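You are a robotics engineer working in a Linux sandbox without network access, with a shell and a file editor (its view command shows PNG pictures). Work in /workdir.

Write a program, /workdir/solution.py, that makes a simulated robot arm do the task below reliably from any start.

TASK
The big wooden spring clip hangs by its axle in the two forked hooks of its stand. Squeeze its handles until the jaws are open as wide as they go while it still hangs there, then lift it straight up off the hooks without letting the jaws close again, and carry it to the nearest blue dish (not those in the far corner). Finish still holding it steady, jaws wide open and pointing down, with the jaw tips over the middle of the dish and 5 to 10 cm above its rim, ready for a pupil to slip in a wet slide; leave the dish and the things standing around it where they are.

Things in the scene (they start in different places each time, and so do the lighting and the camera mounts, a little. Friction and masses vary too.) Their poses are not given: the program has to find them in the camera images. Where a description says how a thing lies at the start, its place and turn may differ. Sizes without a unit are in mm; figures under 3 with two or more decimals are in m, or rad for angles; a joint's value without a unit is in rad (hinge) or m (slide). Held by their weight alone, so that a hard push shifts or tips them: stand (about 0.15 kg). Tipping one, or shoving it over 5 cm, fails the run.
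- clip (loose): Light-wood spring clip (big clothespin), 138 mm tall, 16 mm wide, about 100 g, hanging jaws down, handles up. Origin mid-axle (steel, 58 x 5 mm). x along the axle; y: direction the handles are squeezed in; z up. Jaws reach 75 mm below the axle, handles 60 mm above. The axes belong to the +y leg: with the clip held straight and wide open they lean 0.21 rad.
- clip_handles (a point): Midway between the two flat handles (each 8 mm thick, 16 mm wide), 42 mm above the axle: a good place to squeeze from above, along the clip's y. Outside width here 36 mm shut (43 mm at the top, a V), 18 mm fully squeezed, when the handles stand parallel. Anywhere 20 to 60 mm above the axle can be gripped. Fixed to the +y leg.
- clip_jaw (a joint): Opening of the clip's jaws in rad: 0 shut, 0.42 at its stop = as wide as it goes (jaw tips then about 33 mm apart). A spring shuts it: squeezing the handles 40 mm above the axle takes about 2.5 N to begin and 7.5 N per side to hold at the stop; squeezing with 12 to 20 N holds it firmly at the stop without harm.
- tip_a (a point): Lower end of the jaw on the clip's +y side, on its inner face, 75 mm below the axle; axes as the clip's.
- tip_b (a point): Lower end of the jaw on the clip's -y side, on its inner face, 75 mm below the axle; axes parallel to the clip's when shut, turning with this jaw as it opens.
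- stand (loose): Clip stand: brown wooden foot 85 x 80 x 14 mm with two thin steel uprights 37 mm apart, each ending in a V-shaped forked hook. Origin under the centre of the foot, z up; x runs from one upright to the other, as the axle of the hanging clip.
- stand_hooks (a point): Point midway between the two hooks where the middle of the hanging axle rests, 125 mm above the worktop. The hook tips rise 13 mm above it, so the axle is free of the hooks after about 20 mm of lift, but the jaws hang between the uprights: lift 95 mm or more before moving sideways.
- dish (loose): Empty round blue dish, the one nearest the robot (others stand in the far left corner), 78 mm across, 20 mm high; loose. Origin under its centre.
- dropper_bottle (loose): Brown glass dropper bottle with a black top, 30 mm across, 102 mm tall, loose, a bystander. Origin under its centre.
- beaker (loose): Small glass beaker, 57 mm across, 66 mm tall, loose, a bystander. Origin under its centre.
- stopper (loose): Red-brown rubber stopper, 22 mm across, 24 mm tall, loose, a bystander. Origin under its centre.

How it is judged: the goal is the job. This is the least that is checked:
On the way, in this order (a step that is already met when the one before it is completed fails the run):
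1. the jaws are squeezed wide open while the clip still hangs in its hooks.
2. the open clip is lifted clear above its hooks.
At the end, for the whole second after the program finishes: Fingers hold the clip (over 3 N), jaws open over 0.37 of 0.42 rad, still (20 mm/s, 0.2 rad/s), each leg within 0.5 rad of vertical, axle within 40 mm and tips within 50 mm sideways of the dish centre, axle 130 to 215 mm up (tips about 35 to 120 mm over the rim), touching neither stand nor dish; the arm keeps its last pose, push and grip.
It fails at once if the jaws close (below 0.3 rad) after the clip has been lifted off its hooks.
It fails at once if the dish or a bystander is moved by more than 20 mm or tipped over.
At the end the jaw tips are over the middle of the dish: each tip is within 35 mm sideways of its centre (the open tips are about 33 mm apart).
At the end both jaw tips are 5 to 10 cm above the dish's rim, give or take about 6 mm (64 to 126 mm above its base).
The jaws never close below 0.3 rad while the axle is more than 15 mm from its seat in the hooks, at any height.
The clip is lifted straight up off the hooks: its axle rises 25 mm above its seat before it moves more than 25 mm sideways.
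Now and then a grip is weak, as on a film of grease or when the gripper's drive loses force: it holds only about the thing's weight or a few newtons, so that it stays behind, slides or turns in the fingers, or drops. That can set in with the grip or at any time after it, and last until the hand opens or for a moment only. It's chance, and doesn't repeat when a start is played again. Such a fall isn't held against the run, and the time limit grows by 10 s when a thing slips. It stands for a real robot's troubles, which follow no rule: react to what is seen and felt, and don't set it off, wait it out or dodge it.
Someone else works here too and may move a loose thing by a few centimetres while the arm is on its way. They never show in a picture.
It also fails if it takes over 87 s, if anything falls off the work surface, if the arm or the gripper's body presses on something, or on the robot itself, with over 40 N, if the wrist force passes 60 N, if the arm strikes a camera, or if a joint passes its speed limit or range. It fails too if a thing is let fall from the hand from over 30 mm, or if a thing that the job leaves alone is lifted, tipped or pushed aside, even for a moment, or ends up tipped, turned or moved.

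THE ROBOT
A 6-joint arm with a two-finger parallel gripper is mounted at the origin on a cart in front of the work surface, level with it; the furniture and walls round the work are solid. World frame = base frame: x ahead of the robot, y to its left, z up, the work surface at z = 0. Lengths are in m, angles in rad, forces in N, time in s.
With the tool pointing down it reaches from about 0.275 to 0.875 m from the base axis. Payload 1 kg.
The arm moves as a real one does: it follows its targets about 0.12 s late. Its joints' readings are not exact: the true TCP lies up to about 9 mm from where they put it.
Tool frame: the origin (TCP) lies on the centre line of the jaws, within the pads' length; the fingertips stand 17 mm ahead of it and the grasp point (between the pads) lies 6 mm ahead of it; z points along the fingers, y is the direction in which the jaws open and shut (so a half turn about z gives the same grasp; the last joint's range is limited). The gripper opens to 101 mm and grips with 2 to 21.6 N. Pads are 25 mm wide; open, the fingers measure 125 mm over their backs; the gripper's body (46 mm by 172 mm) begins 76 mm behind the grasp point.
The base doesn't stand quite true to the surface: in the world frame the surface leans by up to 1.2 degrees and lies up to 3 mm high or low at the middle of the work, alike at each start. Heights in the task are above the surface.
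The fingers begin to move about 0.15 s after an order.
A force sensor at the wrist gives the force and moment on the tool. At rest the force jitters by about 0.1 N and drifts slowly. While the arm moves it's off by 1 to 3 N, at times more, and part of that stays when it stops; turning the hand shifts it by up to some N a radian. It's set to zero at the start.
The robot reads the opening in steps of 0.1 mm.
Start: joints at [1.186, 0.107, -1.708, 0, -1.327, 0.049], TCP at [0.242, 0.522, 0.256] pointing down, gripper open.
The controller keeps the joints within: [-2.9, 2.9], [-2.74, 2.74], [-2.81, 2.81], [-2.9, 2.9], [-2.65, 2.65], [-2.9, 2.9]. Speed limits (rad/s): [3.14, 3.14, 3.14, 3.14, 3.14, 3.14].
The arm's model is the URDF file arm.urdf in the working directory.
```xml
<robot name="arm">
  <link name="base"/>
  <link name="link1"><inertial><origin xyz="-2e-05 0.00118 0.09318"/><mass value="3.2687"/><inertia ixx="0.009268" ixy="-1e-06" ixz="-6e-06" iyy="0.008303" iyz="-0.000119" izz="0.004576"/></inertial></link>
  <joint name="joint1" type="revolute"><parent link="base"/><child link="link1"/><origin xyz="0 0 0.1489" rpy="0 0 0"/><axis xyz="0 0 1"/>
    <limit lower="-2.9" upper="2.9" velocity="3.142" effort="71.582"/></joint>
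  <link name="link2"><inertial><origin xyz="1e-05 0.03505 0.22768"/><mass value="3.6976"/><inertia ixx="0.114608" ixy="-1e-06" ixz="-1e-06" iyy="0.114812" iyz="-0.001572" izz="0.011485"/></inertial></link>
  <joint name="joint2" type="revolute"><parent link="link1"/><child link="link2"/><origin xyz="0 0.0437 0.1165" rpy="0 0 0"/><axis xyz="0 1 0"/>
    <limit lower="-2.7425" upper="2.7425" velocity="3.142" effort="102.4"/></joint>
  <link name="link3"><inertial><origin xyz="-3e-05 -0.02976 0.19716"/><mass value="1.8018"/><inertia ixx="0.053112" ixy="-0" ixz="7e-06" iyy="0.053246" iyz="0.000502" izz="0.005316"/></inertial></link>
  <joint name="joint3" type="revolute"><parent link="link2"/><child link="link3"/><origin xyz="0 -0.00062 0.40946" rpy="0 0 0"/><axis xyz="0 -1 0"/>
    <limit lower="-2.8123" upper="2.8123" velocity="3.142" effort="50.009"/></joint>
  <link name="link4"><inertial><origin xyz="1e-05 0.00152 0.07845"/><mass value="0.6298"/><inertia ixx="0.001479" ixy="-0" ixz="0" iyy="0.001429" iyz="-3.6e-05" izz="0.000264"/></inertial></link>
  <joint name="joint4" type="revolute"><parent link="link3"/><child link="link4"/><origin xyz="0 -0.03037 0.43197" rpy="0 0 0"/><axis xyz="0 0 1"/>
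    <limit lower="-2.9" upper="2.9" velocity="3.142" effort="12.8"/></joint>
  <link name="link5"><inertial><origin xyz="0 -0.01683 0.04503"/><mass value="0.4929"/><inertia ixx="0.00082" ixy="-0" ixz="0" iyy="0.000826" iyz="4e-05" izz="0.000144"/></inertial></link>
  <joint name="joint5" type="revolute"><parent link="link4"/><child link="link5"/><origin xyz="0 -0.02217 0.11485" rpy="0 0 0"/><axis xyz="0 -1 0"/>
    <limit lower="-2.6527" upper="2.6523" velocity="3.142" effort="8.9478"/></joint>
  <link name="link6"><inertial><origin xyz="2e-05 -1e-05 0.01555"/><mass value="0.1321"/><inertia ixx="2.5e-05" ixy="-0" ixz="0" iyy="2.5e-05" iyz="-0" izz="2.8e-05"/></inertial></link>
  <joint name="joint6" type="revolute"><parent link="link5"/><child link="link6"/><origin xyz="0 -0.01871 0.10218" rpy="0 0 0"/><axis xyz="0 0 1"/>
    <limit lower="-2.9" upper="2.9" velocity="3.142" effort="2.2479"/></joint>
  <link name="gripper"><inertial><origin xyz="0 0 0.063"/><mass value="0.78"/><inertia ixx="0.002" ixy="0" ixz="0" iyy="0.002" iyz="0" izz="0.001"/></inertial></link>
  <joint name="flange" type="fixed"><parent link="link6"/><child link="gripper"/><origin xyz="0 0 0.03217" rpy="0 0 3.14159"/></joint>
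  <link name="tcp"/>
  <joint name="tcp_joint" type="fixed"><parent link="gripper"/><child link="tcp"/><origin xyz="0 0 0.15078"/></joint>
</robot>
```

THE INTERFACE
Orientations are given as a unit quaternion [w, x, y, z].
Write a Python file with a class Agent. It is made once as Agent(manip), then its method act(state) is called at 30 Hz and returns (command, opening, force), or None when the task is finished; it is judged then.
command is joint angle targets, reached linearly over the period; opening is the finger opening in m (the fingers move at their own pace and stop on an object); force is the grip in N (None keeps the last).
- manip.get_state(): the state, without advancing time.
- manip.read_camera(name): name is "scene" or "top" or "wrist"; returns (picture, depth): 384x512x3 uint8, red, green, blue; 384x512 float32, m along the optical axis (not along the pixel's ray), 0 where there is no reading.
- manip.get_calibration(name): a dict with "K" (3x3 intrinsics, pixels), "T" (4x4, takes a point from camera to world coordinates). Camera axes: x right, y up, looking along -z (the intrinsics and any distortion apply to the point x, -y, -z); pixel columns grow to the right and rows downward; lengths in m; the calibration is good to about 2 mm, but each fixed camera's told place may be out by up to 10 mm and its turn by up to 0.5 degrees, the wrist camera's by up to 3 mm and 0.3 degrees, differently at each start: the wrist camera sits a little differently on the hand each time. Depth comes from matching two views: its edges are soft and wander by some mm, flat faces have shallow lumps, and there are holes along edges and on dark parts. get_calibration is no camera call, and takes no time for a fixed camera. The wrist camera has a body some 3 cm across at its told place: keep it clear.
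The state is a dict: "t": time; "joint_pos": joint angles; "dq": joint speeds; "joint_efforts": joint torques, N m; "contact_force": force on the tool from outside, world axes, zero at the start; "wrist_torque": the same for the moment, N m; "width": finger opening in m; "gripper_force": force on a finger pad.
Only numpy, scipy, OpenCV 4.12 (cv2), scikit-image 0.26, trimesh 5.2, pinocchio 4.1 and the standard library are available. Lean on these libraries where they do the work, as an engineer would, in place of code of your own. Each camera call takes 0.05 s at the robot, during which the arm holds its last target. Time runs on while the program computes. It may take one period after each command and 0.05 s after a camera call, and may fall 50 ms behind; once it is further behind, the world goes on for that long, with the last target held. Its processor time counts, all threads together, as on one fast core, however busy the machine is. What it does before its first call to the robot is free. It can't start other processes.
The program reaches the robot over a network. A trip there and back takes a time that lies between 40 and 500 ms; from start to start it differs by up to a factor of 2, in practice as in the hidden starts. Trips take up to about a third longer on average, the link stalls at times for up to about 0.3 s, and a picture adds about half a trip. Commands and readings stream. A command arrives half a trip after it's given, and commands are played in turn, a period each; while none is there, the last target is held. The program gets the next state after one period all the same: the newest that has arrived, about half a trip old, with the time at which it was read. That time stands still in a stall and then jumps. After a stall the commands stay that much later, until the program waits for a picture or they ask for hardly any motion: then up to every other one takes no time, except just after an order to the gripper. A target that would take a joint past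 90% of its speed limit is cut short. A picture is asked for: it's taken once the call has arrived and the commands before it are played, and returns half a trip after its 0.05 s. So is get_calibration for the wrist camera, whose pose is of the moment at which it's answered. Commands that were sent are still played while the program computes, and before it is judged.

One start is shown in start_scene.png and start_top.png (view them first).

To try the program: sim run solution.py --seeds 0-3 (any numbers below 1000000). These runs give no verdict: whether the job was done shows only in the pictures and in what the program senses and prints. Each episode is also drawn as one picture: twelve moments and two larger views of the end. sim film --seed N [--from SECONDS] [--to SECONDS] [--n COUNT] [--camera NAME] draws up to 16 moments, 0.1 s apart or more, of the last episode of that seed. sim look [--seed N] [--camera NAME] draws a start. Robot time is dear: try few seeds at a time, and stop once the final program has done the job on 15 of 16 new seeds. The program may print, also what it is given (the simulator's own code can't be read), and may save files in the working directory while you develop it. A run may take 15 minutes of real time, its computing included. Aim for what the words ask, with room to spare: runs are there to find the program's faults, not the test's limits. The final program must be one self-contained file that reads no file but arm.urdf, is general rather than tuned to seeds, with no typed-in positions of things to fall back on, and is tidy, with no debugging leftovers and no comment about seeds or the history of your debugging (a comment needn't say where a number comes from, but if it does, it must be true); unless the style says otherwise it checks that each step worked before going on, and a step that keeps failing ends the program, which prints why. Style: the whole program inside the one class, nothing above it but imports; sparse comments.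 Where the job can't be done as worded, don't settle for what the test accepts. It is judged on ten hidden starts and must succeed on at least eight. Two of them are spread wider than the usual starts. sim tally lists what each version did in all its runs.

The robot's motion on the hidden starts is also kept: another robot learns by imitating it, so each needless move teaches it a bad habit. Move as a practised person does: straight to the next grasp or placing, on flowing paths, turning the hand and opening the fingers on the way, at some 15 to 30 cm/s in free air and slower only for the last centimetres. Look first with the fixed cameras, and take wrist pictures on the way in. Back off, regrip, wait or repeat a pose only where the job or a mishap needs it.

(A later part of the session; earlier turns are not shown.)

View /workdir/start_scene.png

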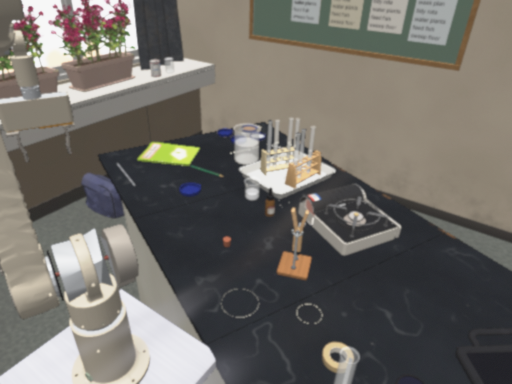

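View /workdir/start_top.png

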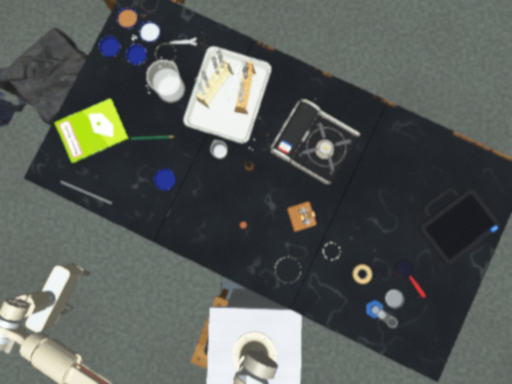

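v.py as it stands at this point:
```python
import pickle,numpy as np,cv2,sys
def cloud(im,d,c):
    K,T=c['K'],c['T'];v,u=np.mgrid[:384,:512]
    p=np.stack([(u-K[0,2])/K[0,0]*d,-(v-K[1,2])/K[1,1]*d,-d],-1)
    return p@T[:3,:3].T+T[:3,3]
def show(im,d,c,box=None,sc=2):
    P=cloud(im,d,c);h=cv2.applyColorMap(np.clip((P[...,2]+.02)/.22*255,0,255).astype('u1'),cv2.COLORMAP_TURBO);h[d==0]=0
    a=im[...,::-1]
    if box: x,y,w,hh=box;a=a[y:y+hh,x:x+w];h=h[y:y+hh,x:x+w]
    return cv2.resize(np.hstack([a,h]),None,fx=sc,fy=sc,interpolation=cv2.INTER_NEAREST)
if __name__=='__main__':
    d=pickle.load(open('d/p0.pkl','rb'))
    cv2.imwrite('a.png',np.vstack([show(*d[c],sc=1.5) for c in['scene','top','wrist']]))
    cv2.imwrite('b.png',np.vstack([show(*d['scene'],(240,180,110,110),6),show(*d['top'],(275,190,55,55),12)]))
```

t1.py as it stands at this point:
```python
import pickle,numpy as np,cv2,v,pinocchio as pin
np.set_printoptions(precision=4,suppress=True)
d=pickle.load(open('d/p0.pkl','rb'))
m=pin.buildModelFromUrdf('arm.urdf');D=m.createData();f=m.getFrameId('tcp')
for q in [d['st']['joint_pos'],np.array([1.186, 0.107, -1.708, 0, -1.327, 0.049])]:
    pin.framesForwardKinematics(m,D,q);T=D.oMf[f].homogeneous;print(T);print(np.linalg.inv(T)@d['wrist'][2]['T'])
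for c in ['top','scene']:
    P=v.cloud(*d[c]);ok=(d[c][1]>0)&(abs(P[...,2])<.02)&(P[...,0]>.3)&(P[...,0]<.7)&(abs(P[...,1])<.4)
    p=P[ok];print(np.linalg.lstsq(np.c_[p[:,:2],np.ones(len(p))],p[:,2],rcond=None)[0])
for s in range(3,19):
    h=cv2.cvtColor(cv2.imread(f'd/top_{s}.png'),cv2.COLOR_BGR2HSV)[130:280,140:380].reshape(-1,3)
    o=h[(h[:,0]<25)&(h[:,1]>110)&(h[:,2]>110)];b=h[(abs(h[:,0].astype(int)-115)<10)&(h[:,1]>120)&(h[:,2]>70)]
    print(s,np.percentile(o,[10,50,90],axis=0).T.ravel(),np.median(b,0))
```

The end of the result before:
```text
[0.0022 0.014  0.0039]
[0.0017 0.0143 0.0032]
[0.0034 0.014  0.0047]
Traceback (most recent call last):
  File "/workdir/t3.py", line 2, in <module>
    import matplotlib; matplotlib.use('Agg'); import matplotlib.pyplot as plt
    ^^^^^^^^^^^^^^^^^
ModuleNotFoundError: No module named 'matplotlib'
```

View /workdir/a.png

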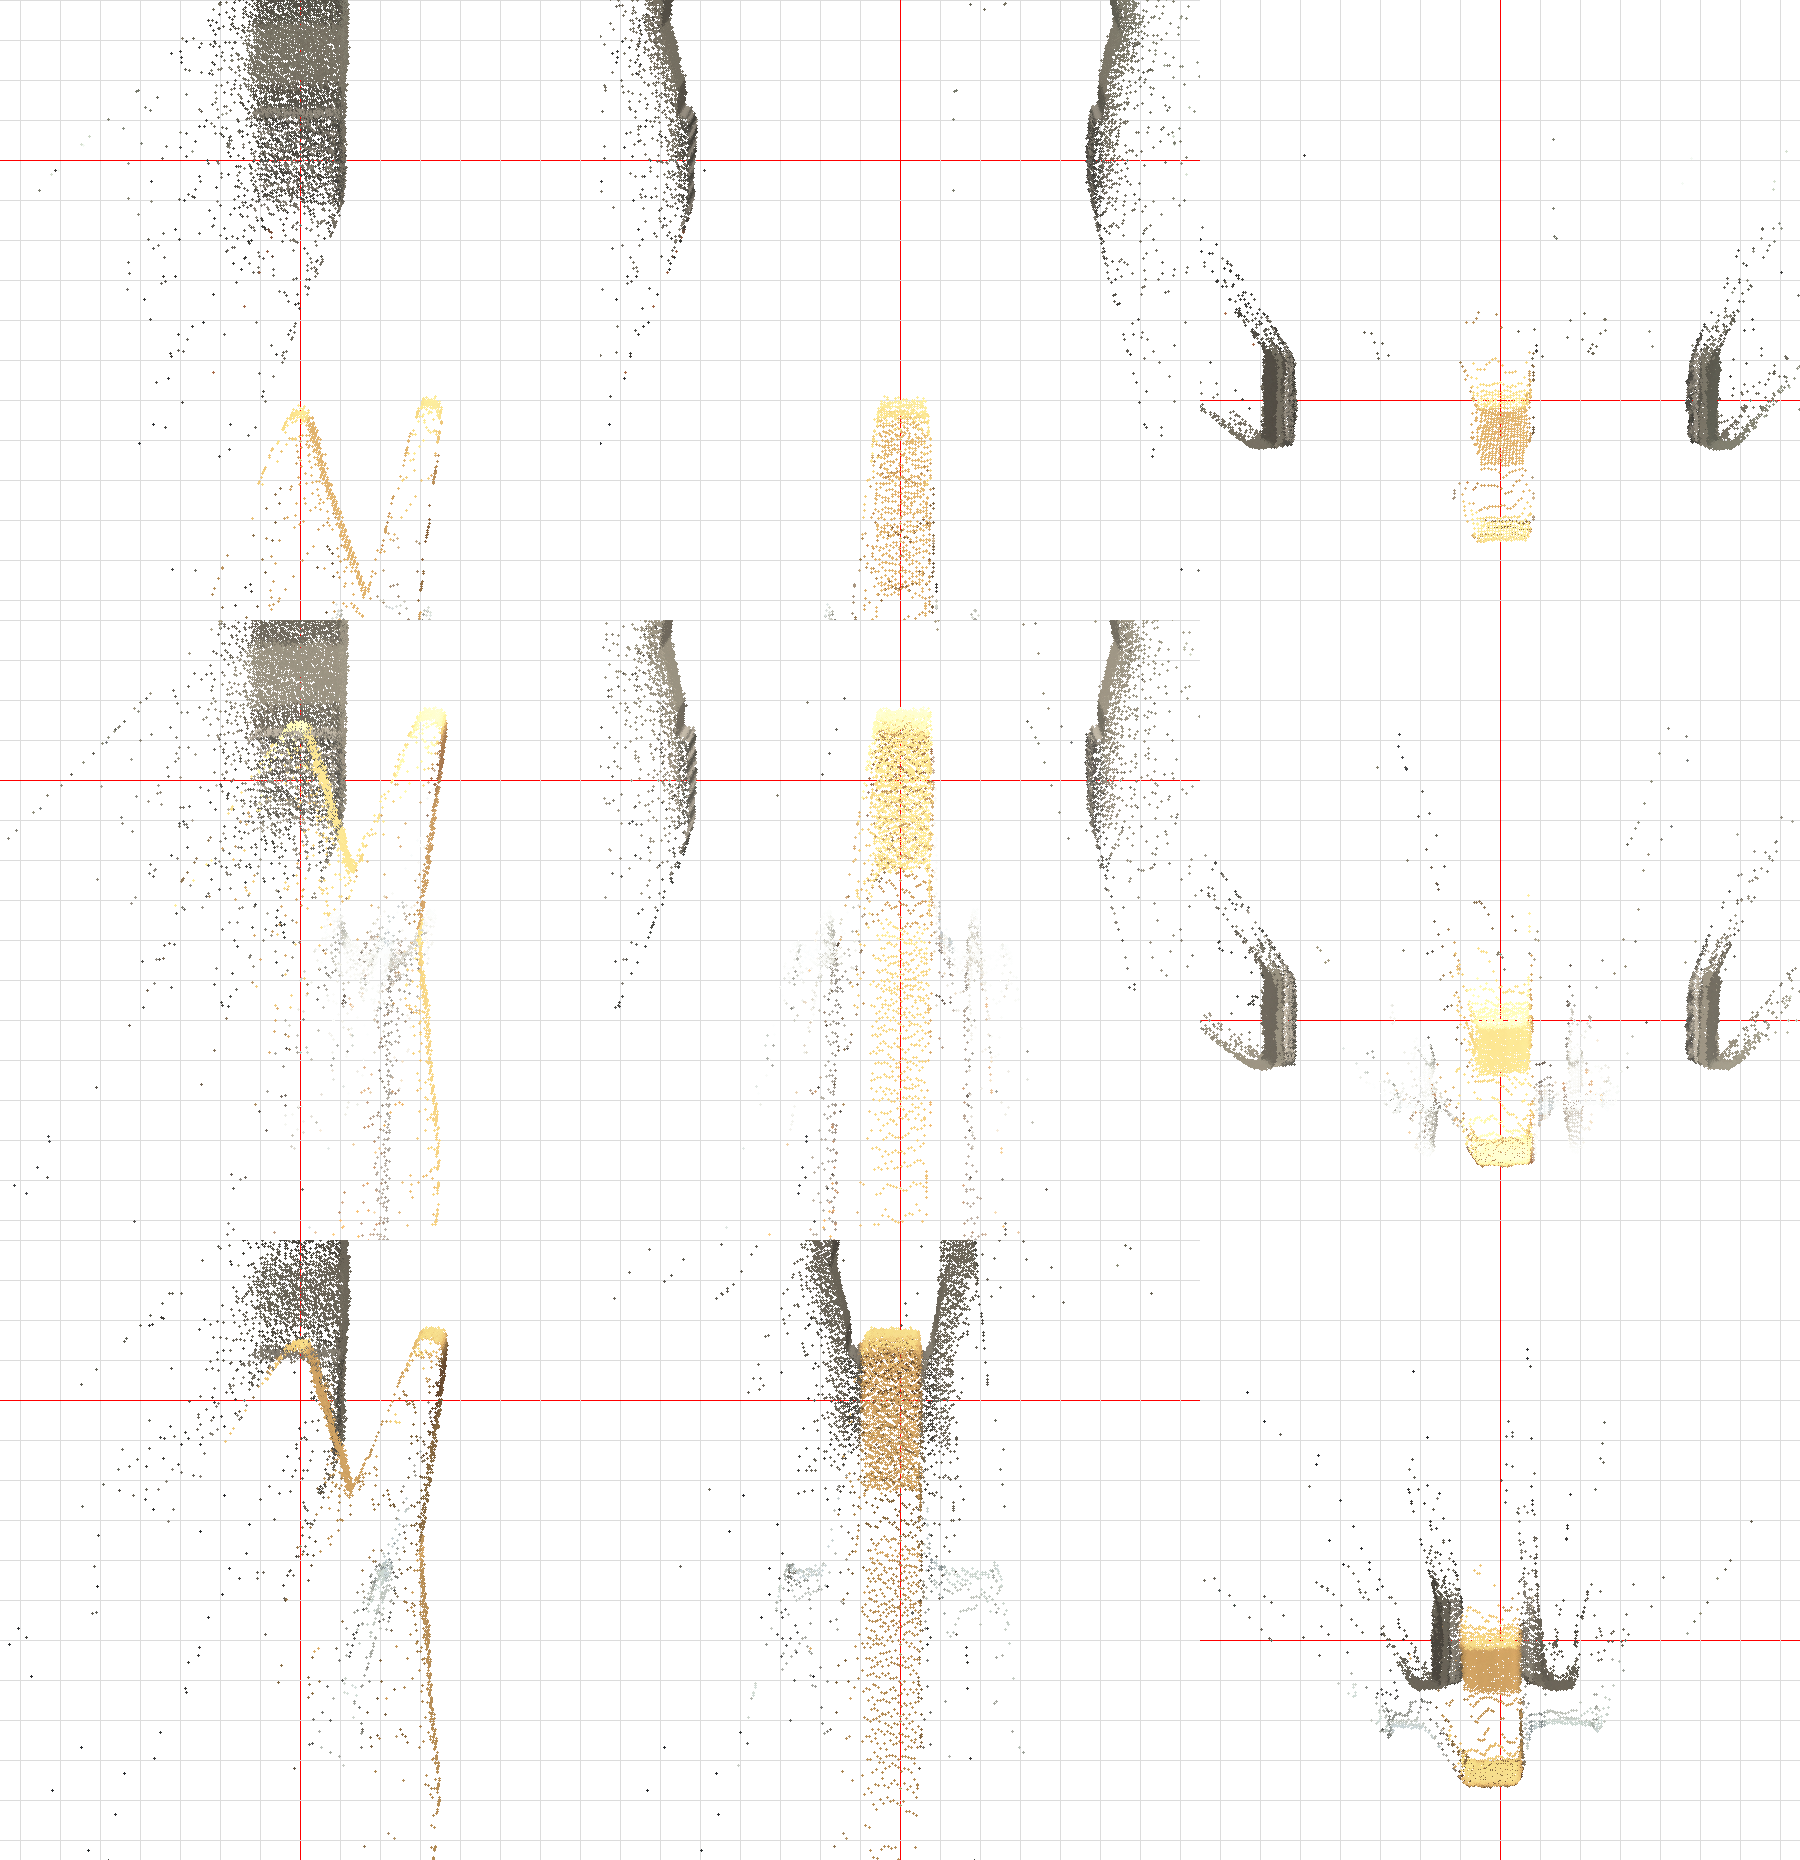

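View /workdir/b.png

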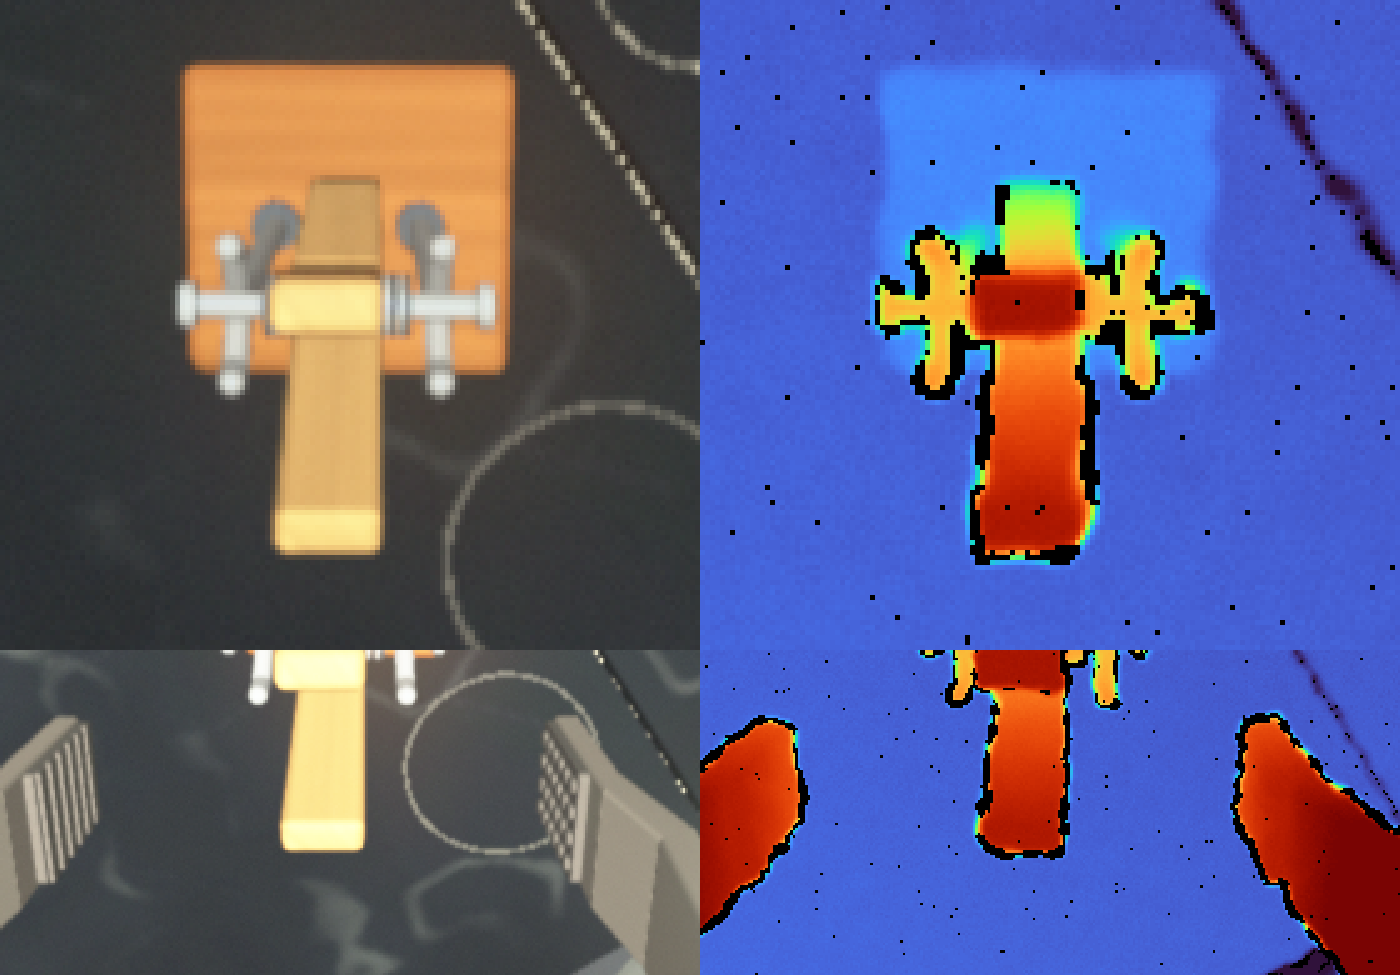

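```bash
cd /workdir; cat > solution.py <<'E'
from types import SimpleNamespace

import cv2
import numpy as np
import pinocchio as pin
from scipy import ndimage, optimize
from scipy.interpolate import BPoly
from scipy.spatial.transform import Rotation


class Agent:
    """Squeezes the clip open on its stand, lifts it off and holds it over the dish."""

    DT = 1 / 30
    UP = np.array([0.0, 0.0, 1.0])
    FOOT, FOOT_TOP, SEAT = (0.085, 0.080), 0.014, 0.125
    DISH_RADIUS, DISH_RIM = 0.039, 0.020
    HANDLE, JAW, CLIP_WIDTH = 0.062, 0.074, 0.016
    OPEN, PAD_WIDTH, GRIP = 0.100, 0.025, 19.0
    SQUEEZED = (0.0168, 0.0195)
    GRASP = 0.044  # TCP above the axle
    HOVER = 0.075  # TCP above the grasp pose, for looking
    LIFT = 0.110
    TIPS_OVER_RIM = 0.075
    TRIES = 4

    class Failure(Exception):
        pass

    def __init__(self, manip):
        self.manip = manip
        self.model = pin.buildModelFromUrdf("arm.urdf")
        self.data = self.model.createData()
        self.tcp = self.model.getFrameId("tcp")
        self.opening = self.OPEN
        self.mount_trimmed = False
        self.steps = self.job()

    def act(self, state):
        self.state = state
        try:
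            next(self.steps)
        except StopIteration:
            return None
        except self.Failure as why:
            print(f"Stopped: {why}.")
            return None
        return self.q, self.opening, self.GRIP

    # The job

    def job(self):
        self.q = np.array(self.state["joint_pos"])
        self.survey()
        yield from self.take_clip()
        self.look("wrist")
        goal = self.dish + self.UP * (self.DISH_RIM + self.TIPS_OVER_RIM + self.JAW + self.GRASP)
        p = self.pose()[:3, 3]
        yield from self.move([goal[0], goal[1], p[2]])
        yield from self.hold(4)
        dish = self.find_dish(self.look("wrist"), self.dish)
        goal = dish + self.UP * (self.DISH_RIM + self.TIPS_OVER_RIM + self.JAW + self.GRASP)
        yield from self.move(goal, speed=0.12)
        yield from self.hold(4)
        dish = self.find_dish(self.look("wrist"), self.dish)

    def survey(self):
        told = self.manip.get_calibration("wrist")["T"]
        self.mount = np.linalg.inv(self.fk(self.manip.get_state()["joint_pos"])) @ told
        for _ in range(self.TRIES):
            view = self.look("top")
            stand, self.dish = self.find_stand(view), self.find_dish(view)
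            if stand is not None and self.dish is not None:
                self.axle, self.yaw = stand
                return
        raise self.Failure("the top camera does not show both the stand and a blue dish")

    def take_clip(self):
        yield from self.move(self.axle + self.UP * (self.GRASP + self.HOVER), self.hand_turn())
        yield from self.hold(4)
        self.axle, self.yaw = self.find_clip(self.look("wrist"))
        goal = self.axle + self.UP * self.GRASP
        yield from self.move(goal, self.hand_turn(), via=[goal + self.UP * 0.06], speed=0.12)
        yield from self.hold(4)
        self.find_clip(self.look("wrist"))
        self.opening = 0.0
        yield from self.hold(50)
        self.look("wrist")
        yield from self.move(goal + self.UP * self.LIFT, speed=0.15)
        yield from self.hold(4)

    # Motion

    def fk(self, q):
        pin.framesForwardKinematics(self.model, self.data, np.asarray(q))
        return self.data.oMf[self.tcp].homogeneous.copy()

    def pose(self):
        return self.fk(self.q)

    def ik(self, position, turn):
        q = self.q.copy()
        for _ in range(30):
            T = self.fk(q)
            error = np.r_[position - T[:3, 3], pin.log3(turn @ T[:3, :3].T)]
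            if np.abs(error).max() < 1e-5:
                if np.all(np.abs(q) < self.model.upperPositionLimit - 0.03):
                    return q
                break
            J = pin.computeFrameJacobian(self.model, self.data, q, self.tcp, pin.LOCAL_WORLD_ALIGNED)
            q += J.T @ np.linalg.solve(J @ J.T + 1e-6 * np.eye(6), error)
        raise self.Failure(f"the arm cannot reach {np.round(position, 3)}")

    def hand_turn(self):
        """Hand down and across the axle, whichever way round keeps the last joint mid-range."""
        radial = np.arctan2(self.axle[1], self.axle[0])
        now = self.pose()
        centre = (radial + np.arctan2(now[1, 0], now[0, 0]) - np.arctan2(now[1, 3], now[0, 3]) * 0) / 2
        if np.linalg.norm(now[:2, 3] - self.axle[:2]) > 0.12:
            centre = radial
        yaw = centre + (self.yaw - centre + np.pi / 2) % np.pi - np.pi / 2
        return Rotation.from_euler("xz", [np.pi, yaw]).as_matrix()

    def move(self, goal, turn=None, via=(), speed=0.28, abort=None):
        """Follows a Bezier curve with soft start and stop; False if `abort` cut it short."""
        start = self.pose()
        spin = np.zeros(3) if turn is None else pin.log3(turn @ start[:3, :3].T)
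        points = np.array([start[:3, 3], *via, goal])
        curve = BPoly(points[:, None], [0, 1])
        knots = np.linspace(0, 1, 100)
        arc = np.r_[0, np.cumsum(np.linalg.norm(np.diff(curve(knots), axis=0), axis=1) + 1e-9)]
        cruise = max(arc[-1] / speed, np.linalg.norm(spin) / 1.2)
        ramp = 0.3 + speed * 0.7
        n = int((max(cruise, 0.6 * ramp) + ramp) / self.DT)
        t = (np.arange(n) + 0.5) * self.DT
        rate = np.sin(np.pi / 2 * np.minimum(1, np.minimum(t, t[::-1]) / ramp)) ** 2
        for share in np.cumsum(rate) / rate.sum():
            if abort is not None and abort():
                return False
            position = curve(np.interp(share * arc[-1], arc, knots))
            self.q = self.ik(position, pin.exp3(share * spin) @ start[:3, :3])
            yield
        return True

    def hold(self, ticks):
        for _ in range(ticks):
            yield

    # Vision; positions within a view are in the frame of the worktop fitted to that view

    def look(self, name):
        picture, depth = self.manip.read_camera(name)
        self.state = self.manip.get_state()
        hand = self.fk(self.state["joint_pos"])
        if name == "wrist":
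            if self.wrist_K is None:
                raise self.Failure("no calibration")
        return None
E
python - <<'E'
s=open('/workdir/solution.py').read()
s=s[:s.index("    def look(self, name)")]
s=s.replace('''        told = self.manip.get_calibration("wrist")["T"]
        self.mount = np.linalg.inv(self.fk(self.manip.get_state()["joint_pos"])) @ told
''','''        self.cameras = {name: self.manip.get_calibration(name) for name in ("top", "wrist")}
        self.mount = np.linalg.inv(self.fk(self.q)) @ self.cameras["wrist"]["T"]
''')
s=s.replace('''        radial = np.arctan2(self.axle[1], self.axle[0])
        now = self.pose()
        centre = (radial + np.arctan2(now[1, 0], now[0, 0]) - np.arctan2(now[1, 3], now[0, 3]) * 0) / 2
        if np.linalg.norm(now[:2, 3] - self.axle[:2]) > 0.12:
            centre = radial
        yaw = centre + (self.yaw - centre + np.pi / 2) % np.pi - np.pi / 2
''','''        now = self.pose()
        swing = np.arctan2(self.axle[1], self.axle[0]) - np.arctan2(now[1, 3], now[0, 3])
        idle = np.arctan2(now[1, 0], now[0, 0]) + swing
        yaw = idle + (self.yaw - idle + np.pi / 2) % np.pi - np.pi / 2
''').replace("keeps the last joint mid-range","turns the last joint least")
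s+='''    def look(self, name):
        picture, depth = self.manip.read_camera(name)
        self.state = self.manip.get_state()
        K, camera = self.cameras[name]["K"], self.cameras[name]["T"]
        rows, cols = np.indices(depth.shape, dtype=np.float32)
        rays = np.dstack([(cols - K[0, 2]) / K[0, 0], (K[1, 2] - rows) / K[1, 1], -np.ones_like(rows)])
        local = rays * np.where(depth > 0, depth, np.nan)[..., None]
        hand = self.fk(self.state["joint_pos"])
        if name == "wrist":
            if not self.mount_trimmed:
                self.trim_mount(local)
            camera = hand @ self.mount
        worktop = self.fit_worktop(self.apply(camera, local[::4, ::4]).reshape(-1, 3))
        camera = np.linalg.inv(worktop) @ camera
        red, _, blue = picture.astype(np.float32).transpose(2, 0, 1)
        return SimpleNamespace(
            K=K, camera=camera, worktop=worktop, hand=hand, rays=rays, local=local,
            points=self.apply(camera, local), hsv=cv2.cvtColor(picture, cv2.COLOR_RGB2HSV),
            warmth=red - blue, blue=blue)

    @staticmethod
    def apply(T, points):
        return points @ T[:3, :3].T + T[:3, 3]

    def trim_mount(self, local):
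        """Shifts the told camera place so that the open fingers appear where they are."""
        x, y, z = self.apply(self.mount, local).reshape(-1, 3).T
        pads = (np.abs(z) < 0.008) & (np.abs(x) < 0.02) & (np.abs(np.abs(y) - self.state["width"] / 2) < 0.01)
        left, right = pads & (y < 0), pads & (y > 0)
        if min(left.sum(), right.sum()) > 100:
            front = np.percentile(x[pads], 90) - self.PAD_WIDTH / 2
            middle = (np.percentile(y[left], 80) + np.percentile(y[right], 20)) / 2
            self.mount[:2, 3] -= np.clip([front, middle], -0.003, 0.003)
            self.mount_trimmed = True

    def fit_worktop(self, points):
        points = points[(np.abs(points[:, 2]) < 0.04) & (np.hypot(points[:, 0], points[:, 1]) < 0.9)]
        if len(points) < 300:
            raise self.Failure("the worktop is not in view")
        A, z = np.c_[points[:, :2], np.ones(len(points))], points[:, 2]
        plane = np.array([0, 0, np.median(z)])
        for band in (0.015, 0.008, 0.005, 0.004):
            flat = np.abs(A @ plane - z) < band
            plane = np.linalg.lstsq(A[flat], z[flat], rcond=None)[0]
        return pin.SE3(pin.exp3(np.array([plane[1], -plane[0], 0])), self.UP * plane[2]).homogeneous

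    def sample(self, view, image, xy, height):
        """Image values at the points `xy`, `height` above the worktop."""
        p = self.apply(np.linalg.inv(view.camera), np.insert(xy, 2, height, axis=-1))
        col = view.K[0, 2] - view.K[0, 0] * p[..., 0] / p[..., 2]
        row = view.K[1, 2] + view.K[1, 1] * p[..., 1] / p[..., 2]
        return ndimage.map_coordinates(image, [row, col], order=1, mode="nearest")

    def blobs(self, view, mask, height):
        """Centre and area of each patch of `mask`, taken to lie `height` above the worktop."""
        for contour in cv2.findContours(mask, cv2.RETR_EXTERNAL, cv2.CHAIN_APPROX_SIMPLE)[0]:
            if cv2.contourArea(contour) > 40:
                cols, rows = cv2.convexHull(contour)[:, 0].T
                rays = view.rays[rows, cols] @ view.camera[:3, :3].T
                hull = view.camera[:2, 3] + rays[:, :2] * (height - view.camera[2, 3]) / rays[:, 2:]
                hull = hull.astype(np.float32)
                yield np.array(cv2.minEnclosingCircle(hull)[0]), cv2.contourArea(hull)

    def fit_outline(self, view, image, outline, normals, height, guess, yaws):
        """Places an outline where `image` drops most from inside to outside: (xy, yaw, drop)."""
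        pixel = (view.camera[2, 3] - height) / view.K[0, 0]

        def drop(poses, margin):
            place = (poses[:, 0] + 1j * poses[:, 1])[:, None]
            turn = np.exp(1j * poses[:, 2])[:, None]
            rings = np.array([place + turn * (outline + side * margin * normals) for side in (-1, 1)])
            inside, outside = self.sample(view, image, np.stack([rings.real, rings.imag], -1), height)
            return (inside - outside).mean(-1)

        shifts = np.arange(-4, 5) * 0.004
        grid = np.stack(np.meshgrid(guess[0] + shifts, guess[1] + shifts, yaws), -1).reshape(-1, 3)
        best = grid[np.argmax(drop(grid, 0.004))]
        for margin in (0.004, 1.2 * pixel):
            simplex = best + np.vstack([np.zeros(3), np.diag([0.002, 0.002, 0.04])])
            fit = optimize.minimize(lambda pose: -drop(pose[None], margin)[0], best, method="Nelder-Mead",
                                    options=dict(initial_simplex=simplex, xatol=1e-3, fatol=0.05, maxfev=90))
            best = fit.x
        return best[:2], best[2], -fit.fun

    def fit_foot(self, view, guess, yaws):
        along = np.linspace(-0.85, 0.85, 12)
        square = np.concatenate([(1 + 1j * along) * 1j ** k for k in range(4)])
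        outline = (square.real * self.FOOT[0] + 1j * square.imag * self.FOOT[1]) / 2
        normals = np.repeat(1j ** np.arange(4), len(along))
        return self.fit_outline(view, np.maximum(view.warmth, 0), outline, normals, self.FOOT_TOP, guess, yaws)

    def find_stand(self, view):
        """Rough place of the axle and its direction, from the top camera."""
        mask = cv2.inRange(view.hsv, (6, 100, 80), (19, 255, 255))
        mask[view.points[..., 2] < -0.05] = 0
        mask = cv2.morphologyEx(mask, cv2.MORPH_CLOSE, np.ones((3, 3), np.uint8))
        fits = [self.fit_foot(view, centre, np.arange(9) * np.pi / 18)
                for centre, area in self.blobs(view, mask, self.FOOT_TOP)
                if 0.6 < area / np.prod(self.FOOT) < 1.6 and np.linalg.norm(centre) < 0.9]
        xy, yaw, contrast = max(fits, key=lambda fit: fit[2], default=(None, None, 0))
        if contrast < 35:
            return None

        def steel(angle):
            ends = np.outer([-0.026, -0.022, -0.018, 0.018, 0.022, 0.026], [np.cos(angle), np.sin(angle)])
            return self.sample(view, view.blue, xy + ends, self.SEAT).mean()

        return self.apply(view.worktop, np.r_[xy, self.SEAT]), max(yaw, yaw + np.pi / 2, key=steel)

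    def find_clip(self, view):
        """Middle of the hanging clip's axle and its direction, from the wrist camera."""
        expected = self.apply(np.linalg.inv(view.worktop), self.axle)
        wood = view.points[view.warmth > 40]
        tops = wood[(np.abs(wood[:, 2] - self.SEAT - self.HANDLE) < 0.010)
                    & (np.linalg.norm(wood[:, :2] - expected[:2], axis=1) < 0.12), :2]
        if len(tops) < 40:
            return None
        squeeze = np.linalg.eigh(np.cov(tops.T))[1][:, 1]
        rough = np.arctan2(-squeeze[0], squeeze[1])
        xy, yaw, contrast = self.fit_foot(view, tops.mean(0), rough + np.arange(-2, 3) * 0.12)
        if contrast < 30:
            return None
        # The clip can sit off-centre along its axle.
        along = np.array([np.cos(yaw), np.sin(yaw)])
        xy = xy + along * np.percentile((tops - xy) @ along, [5, 95]).mean()
        return self.apply(view.worktop, np.r_[xy, self.SEAT]), yaw

    def find_dish(self, view, near=None):
        """Centre of the base of the dish nearest the robot, or of the one last seen `near`."""
        mask = cv2.inRange(view.hsv, (111, 130, 60), (124, 255, 255))
        mask[view.points[..., 2] < -0.05] = 0
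        origin, reach, least = (np.zeros(2), 0.95, 0.65) if near is None else (near[:2], 0.15, 0.15)
        centres = [centre for centre, area in self.blobs(view, mask, self.DISH_RIM)
                   if least < area / (np.pi * self.DISH_RADIUS ** 2) < 1.5
                   and np.linalg.norm(centre - origin) < reach]
        normals = np.exp(2j * np.pi * np.arange(48) / 48)
        for centre in sorted(centres, key=lambda centre: np.linalg.norm(centre - origin)):
            xy, _, contrast = self.fit_outline(view, np.maximum(-view.warmth, 0), self.DISH_RADIUS * normals,
                                               normals, self.DISH_RIM, centre, [0.0])
            if contrast > 20:
                return self.apply(view.worktop, np.r_[xy, 0])
        return None
'''
open('/workdir/solution.py','w').write(s)
E
cat > dbg_tail.py <<'E'


import pickle, time, os
Base = Agent
class Rec:
    def __init__(s, m): s.m=m; s.pics=[]; s.cal={}
    def get_state(s): return s.m.get_state()
    def get_calibration(s,n): s.cal[n]=s.m.get_calibration(n); return s.cal[n]
    def read_camera(s,n):
        r=s.m.read_camera(n); s.pics.append((n,)+tuple(r)+(s.m.get_state(),)); return r
class Agent(Base):
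    def __init__(s,m):
        s.rec=Rec(m); s.log=[]; Base.__init__(s,s.rec); np.set_printoptions(precision=4,suppress=True,linewidth=200)
        for n in ['find_stand','find_clip','find_dish','find_held','find_hooks']:
            if hasattr(s,n): s.wrap(n)
    def wrap(s,n):
        f=getattr(s,n)
        def g(*a,**k):
            r=f(*a,**k); print('%.2f'%s.state['t'],n,r,'w=%.4f'%s.state['width']); return r
        setattr(s,n,g)
    def save(s):
        k=len([f for f in os.listdir('d') if f.startswith('e')])
        pickle.dump((s.log,s.rec.pics,s.rec.cal),open('d/e%d.pkl'%k,'wb')); print('saved e%d'%k,'trim',(s.mount-np.linalg.inv(s.fk(s.log[0][0]['joint_pos']))@s.rec.cal['wrist']['T'])[:3,3])
    def act(s,st):
        try: r=Base.act(s,st)
        except Exception: s.save(); raise
        s.log.append((st,s.q.copy(),s.opening))
        if r is None: s.save()
        return r
E
cat > off.py <<'E'
import pickle,numpy as np,cv2,time
from solution import Agent
np.set_printoptions(precision=4,suppress=True,linewidth=200)
class M:
    def read_camera(s,n): return s.pic
    def get_state(s): return s.st
def mk(cal,q):
    m=M();a=Agent(m);a.cameras=cal;a.mount=np.linalg.inv(a.fk(q))@cal['wrist']['T'];return a
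def look(a,n,im,d,st):
    a.manip.pic=(im,d);a.manip.st=st;return a.look(n)
def spy(a):
    f=a.fit_outline
    def g(*x):
        r=f(*x);print('    fit',r);return r
    a.fit_outline=g
E
cat > t4.py <<'E'
from off import *
log,pics=pickle.load(open('d/r0.pkl','rb'))
a=mk({'top':pics[0][3],'wrist':pics[2][3]},pics[2][5]['joint_pos']);spy(a)
t=time.time();v=look(a,'top',*pics[0][1:3],pics[0][4]);print(time.time()-t);r=a.find_stand(v);a.axle=r[0];dish=a.find_dish(v);print(r,dish,time.time()-t)
m0=a.mount.copy()
for p in pics[3:]:
    if p[0]=='wrist':
        t=time.time();v=look(a,'wrist',*p[1:3],p[4]);print(a.find_clip(v),a.find_dish(v,dish),time.time()-t,(a.mount-m0)[:3,3])
# colour-only test of the coarse finder
d=pickle.load(open('d/p0.pkl','rb'));a=mk({'top':d['top'][2],'wrist':d['wrist'][2]},d['st']['joint_pos'])
from v import cloud
Z=cloud(None,np.ones((384,512)),d['top'][2]);c=d['top'][2]['T'][:3,3];dep=(c[2]/(c[2]-Z[...,2])).astype('f4')
ims=[]
for s in range(3,19):
    im=cv2.imread(f'd/top_{s}.png')[...,::-1].copy();v=look(a,'top',im,dep,d['st']);print(s);spy(a) if s==3 else 0;r=a.find_stand(v);di=a.find_dish(v);print(r,di)
    def px(p):
        p=a.apply(np.linalg.inv(d['top'][2]['T']),p);K=v.K;return np.array([K[0,2]-K[0,0]*p[0]/p[2],K[1,2]+K[1,1]*p[1]/p[2]])
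    c0=px(r[0]).astype(int)-25;I=cv2.resize(im[c0[1]:c0[1]+50,c0[0]:c0[0]+50,::-1],None,fx=6,fy=6,interpolation=cv2.INTER_CUBIC)
    for sg in(-1,1): cv2.circle(I,tuple(((px(r[0]+sg*.029*np.array([np.cos(r[1]),np.sin(r[1]),0]))-c0+.5)*6).astype(int).tolist()),3,(0,255,0),-1)
    ims.append(I)
cv2.imwrite('a.png',np.vstack([np.hstack(ims[i:i+4]) for i in range(0,16,4)]))
E
python t4.py
```

View /workdir/a.png

```text
0.029204845428466797
    fit (array([ 0.3924, -0.1409]), np.float64(0.5474398074278265), np.float64(90.6248779296875))
    fit (array([0.5326, 0.3463]), np.float64(0.08379891085234617), np.float64(58.95318603515625))
(array([ 0.3932, -0.1435,  0.1178]), np.float64(0.5474398074278265)) [0.5326 0.3462 0.0023] 0.07815670967102051
    fit (array([ 0.4034, -0.1595]), np.float64(0.5292536776748791), np.float64(87.48798370361328))
(array([ 0.4027, -0.1615,  0.129 ]), np.float64(0.5292536776748791)) None 0.04259991645812988 [0.0019 0.0022 0.    ]
    fit (array([ 0.4033, -0.1593]), np.float64(0.5293360893057941), np.float64(89.436279296875))
(array([ 0.4029, -0.161 ,  0.1289]), np.float64(0.5293360893057941)) None 0.04434490203857422 [0.0019 0.0022 0.    ]
    fit (array([ 0.403 , -0.1593]), np.float64(0.5301654302206715), np.float64(91.24590301513672))
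(array([ 0.4026, -0.1611,  0.1284]), np.float64(0.5301654302206715)) None 0.040976524353027344 [0.0019 0.0022 0.    ]
    fit (array([ 0.403 , -0.1596]), np.float64(0.53609361799049), np.float64(71.89690399169922))
(array([ 0.4028, -0.1613,  0.1281]), np.float64(0.53609361799049)) None 0.03684830665588379 [0.0019 0.0022 0.    ]
    fit (array([ 0.4034, -0.1591]), np.float64(0.5347731176904333), np.float64(68.71228790283203))
(array([ 0.4052, -0.1596,  0.1283]), np.float64(0.5347731176904333)) None 0.03484344482421875 [0.0019 0.0022 0.    ]
    fit (array([ 0.4018, -0.1568]), np.float64(2.099502714237559), np.float64(57.72980880737305))
    fit (array([0.5727, 0.2887]), np.float64(0.08165022937198076), np.float64(19.44948959350586))
(array([ 0.4088, -0.1711,  0.1293]), np.float64(2.099502714237559)) None 0.061194419860839844 [0.0019 0.0022 0.    ]
    fit (array([0.548 , 0.3341]), np.float64(-0.05455959560556152), np.float64(42.59736251831055))
None [0.5479 0.334  0.0125] 0.032305240631103516 [0.0019 0.0022 0.    ]
    fit (array([0.5468, 0.3338]), np.float64(0.08937040284428932), np.float64(38.11637878417969))
None [0.5468 0.3337 0.0109] 0.030344009399414062 [0.0019 0.0022 0.    ]
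3
    fit (array([0.0526, 0.1576]), np.float64(1.2154081344530203), np.float64(18.013145446777344))
    fit (array([ 0.4266, -0.1427]), np.float64(0.11240267083679481), np.float64(84.49272918701172))
    fit (array([0.547 , 0.2054]), np.float64(0.006031088084746396), np.float64(55.22380065917969))
(array([ 0.4266, -0.1427,  0.125 ]), np.float64(0.11240267083679481)) [ 0.547   0.2054 -0.    ]
4
    fit (array([0.0405, 0.16  ]), np.float64(1.2917446997070683), np.float64(18.869489669799805))
    fit (array([0.5062, 0.1386]), np.float64(1.0965630574172465), np.float64(77.7777328491211))
    fit (array([ 0.5484, -0.0606]), np.float64(-0.0028892100565556683), np.float64(58.294677734375))
(array([0.5062, 0.1386, 0.125 ]), np.float64(2.6673593842121432)) [ 0.5484 -0.0606 -0.    ]
5
    fit (array([0.0661, 0.1552]), np.float64(1.2628635550420821), np.float64(19.2785587310791))
    fit (array([ 0.4685, -0.2383]), np.float64(1.3431005460934067), np.float64(60.009307861328125))
    fit (array([0.6204, 0.186 ]), np.float64(0.0654921590881559), np.float64(59.143035888671875))
(array([ 0.4685, -0.2383,  0.125 ]), np.float64(2.9138968728883032)) [ 0.6204  0.186  -0.    ]
6
    fit (array([0.0552, 0.1847]), np.float64(1.2131618276910257), np.float64(18.85700225830078))
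    fit (array([0.5276, 0.2012]), np.float64(1.385802684357274), np.float64(65.07135772705078))
    fit (array([ 0.5627, -0.0478]), np.float64(-0.010021667274148584), np.float64(55.15024185180664))
(array([0.5276, 0.2012, 0.125 ]), np.float64(2.9565990111521705)) [ 0.5627 -0.0478 -0.    ]
7
    fit (array([0.0831, 0.1818]), np.float64(1.2696164671675647), np.float64(18.949546813964844))
    fit (array([ 0.5529, -0.0924]), np.float64(1.243163662029481), np.float64(65.89641571044922))
    fit (array([0.4877, 0.1505]), np.float64(0.007163889201844292), np.float64(61.30961608886719))
(array([ 0.5529, -0.0924,  0.125 ]), np.float64(2.8139599888243776)) [ 0.4877  0.1505 -0.    ]
8
    fit (array([0.0558, 0.1593]), np.float64(1.2686558419542606), np.float64(17.51079559326172))
    fit (array([0.5226, 0.2476]), np.float64(0.37124805996694044), np.float64(70.7371826171875))
    fit (array([ 0.5751, -0.1146]), np.float64(0.05611342910605421), np.float64(52.04243850708008))
(array([0.5226, 0.2476, 0.125 ]), np.float64(0.37124805996694044)) [ 0.5751 -0.1146 -0.    ]
9
    fit (array([0.0435, 0.1609]), np.float64(1.2190492954332561), np.float64(19.293485641479492))
    fit (array([ 0.4734, -0.2309]), np.float64(0.30502708598547834), np.float64(74.63923645019531))
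    fit (array([0.6724, 0.0635]), np.float64(0.0519054730722404), np.float64(60.2652587890625))
(array([ 0.4734, -0.2309,  0.125 ]), np.float64(0.30502708598547834)) [ 0.6724  0.0635 -0.    ]
10
    fit (array([0.048 , 0.1799]), np.float64(1.2557260054718973), np.float64(16.493295669555664))
    fit (array([0.5321, 0.2218]), np.float64(1.1737974504476605), np.float64(74.40615844726562))
    fit (array([ 0.4766, -0.0881]), np.float64(0.012925542124256839), np.float64(51.04490280151367))
(array([0.5321, 0.2218, 0.125 ]), np.float64(2.744593777242557)) [ 0.4766 -0.0881 -0.    ]
11
    fit (array([0.0367, 0.1661]), np.float64(1.2222208581069314), np.float64(18.47760581970215))
    fit (array([0.4564, 0.1383]), np.float64(1.0079145211518603), np.float64(79.30941009521484))
    fit (array([ 0.5038, -0.1909]), np.float64(0.14740153203747036), np.float64(57.960693359375))
(array([0.4564, 0.1383, 0.125 ]), np.float64(2.578710847946757)) [ 0.5038 -0.1909 -0.    ]
12
    fit (array([0.0476, 0.1924]), np.float64(1.20500994920231), np.float64(18.496206283569336))
    fit (array([ 0.4393, -0.1055]), np.float64(1.150540699442005), np.float64(73.52913665771484))
    fit (array([0.5686, 0.1804]), np.float64(0.06121042351900402), np.float64(57.6710205078125))
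(array([ 0.4393, -0.1055,  0.125 ]), np.float64(2.7213370262369017)) [ 0.5686  0.1804 -0.    ]
13
    fit (array([0.0577, 0.1523]), np.float64(1.2509392088127842), np.float64(17.723793029785156))
    fit (array([ 0.5137, -0.0674]), np.float64(1.2911418447102307), np.float64(71.14248657226562))
    fit (array([0.586 , 0.1207]), np.float64(0.025048665080717514), np.float64(56.05100631713867))
(array([ 0.5137, -0.0674,  0.125 ]), np.float64(2.8619381715051273)) [ 0.586   0.1207 -0.    ]
14
    fit (array([0.0368, 0.1497]), np.float64(1.2913282617688129), np.float64(18.975784301757812))
    fit (array([ 0.4864, -0.098 ]), np.float64(0.45202848900959747), np.float64(88.65792083740234))
    fit (array([0.6129, 0.2363]), np.float64(0.05216290873103617), np.float64(59.9753532409668))
(array([ 0.4864, -0.098 ,  0.125 ]), np.float64(0.45202848900959747)) [ 0.6129  0.2363 -0.    ]
15
    fit (array([0.0319, 0.1616]), np.float64(1.2344704131888462), np.float64(16.396135330200195))
    fit (array([0.4864, 0.2959]), np.float64(1.016614663303716), np.float64(58.37080001831055))
    fit (array([ 0.465 , -0.3209]), np.float64(0.06592560328572361), np.float64(59.8704719543457))
(array([0.4864, 0.2959, 0.125 ]), np.float64(2.5874109900986126)) [ 0.465  -0.3209 -0.    ]
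16
    fit (array([0.05 , 0.161]), np.float64(1.219209580357723), np.float64(19.442567825317383))
    fit (array([ 0.4443, -0.1626]), np.float64(1.3889022260235113), np.float64(78.19890594482422))
    fit (array([0.6086, 0.095 ]), np.float64(0.06240194444465876), np.float64(61.354732513427734))
(array([ 0.4443, -0.1626,  0.125 ]), np.float64(2.959698552818408)) [ 0.6086  0.095  -0.    ]
17
    fit (array([0.0808, 0.1532]), np.float64(1.25297164753801), np.float64(16.132150650024414))
    fit (array([0.6589, 0.1176]), np.float64(1.4487626505628914), np.float64(59.01527786254883))
    fit (array([ 0.5323, -0.2389]), np.float64(0.018548852938863915), np.float64(52.372100830078125))
(array([0.6589, 0.1176, 0.125 ]), np.float64(3.019558977357788)) [ 0.5323 -0.2389 -0.    ]
18
    fit (array([0.032 , 0.1561]), np.float64(1.2323493247371906), np.float64(18.355297088623047))
    fit (array([ 0.5303, -0.1315]), np.float64(1.076384467605789), np.float64(83.15258026123047))
    fit (array([0.4233, 0.1286]), np.float64(-0.04753054849191779), np.float64(56.10311508178711))
(array([ 0.5303, -0.1315,  0.125 ]), np.float64(2.6471807944006853)) [ 0.4233  0.1286 -0.    ]
```

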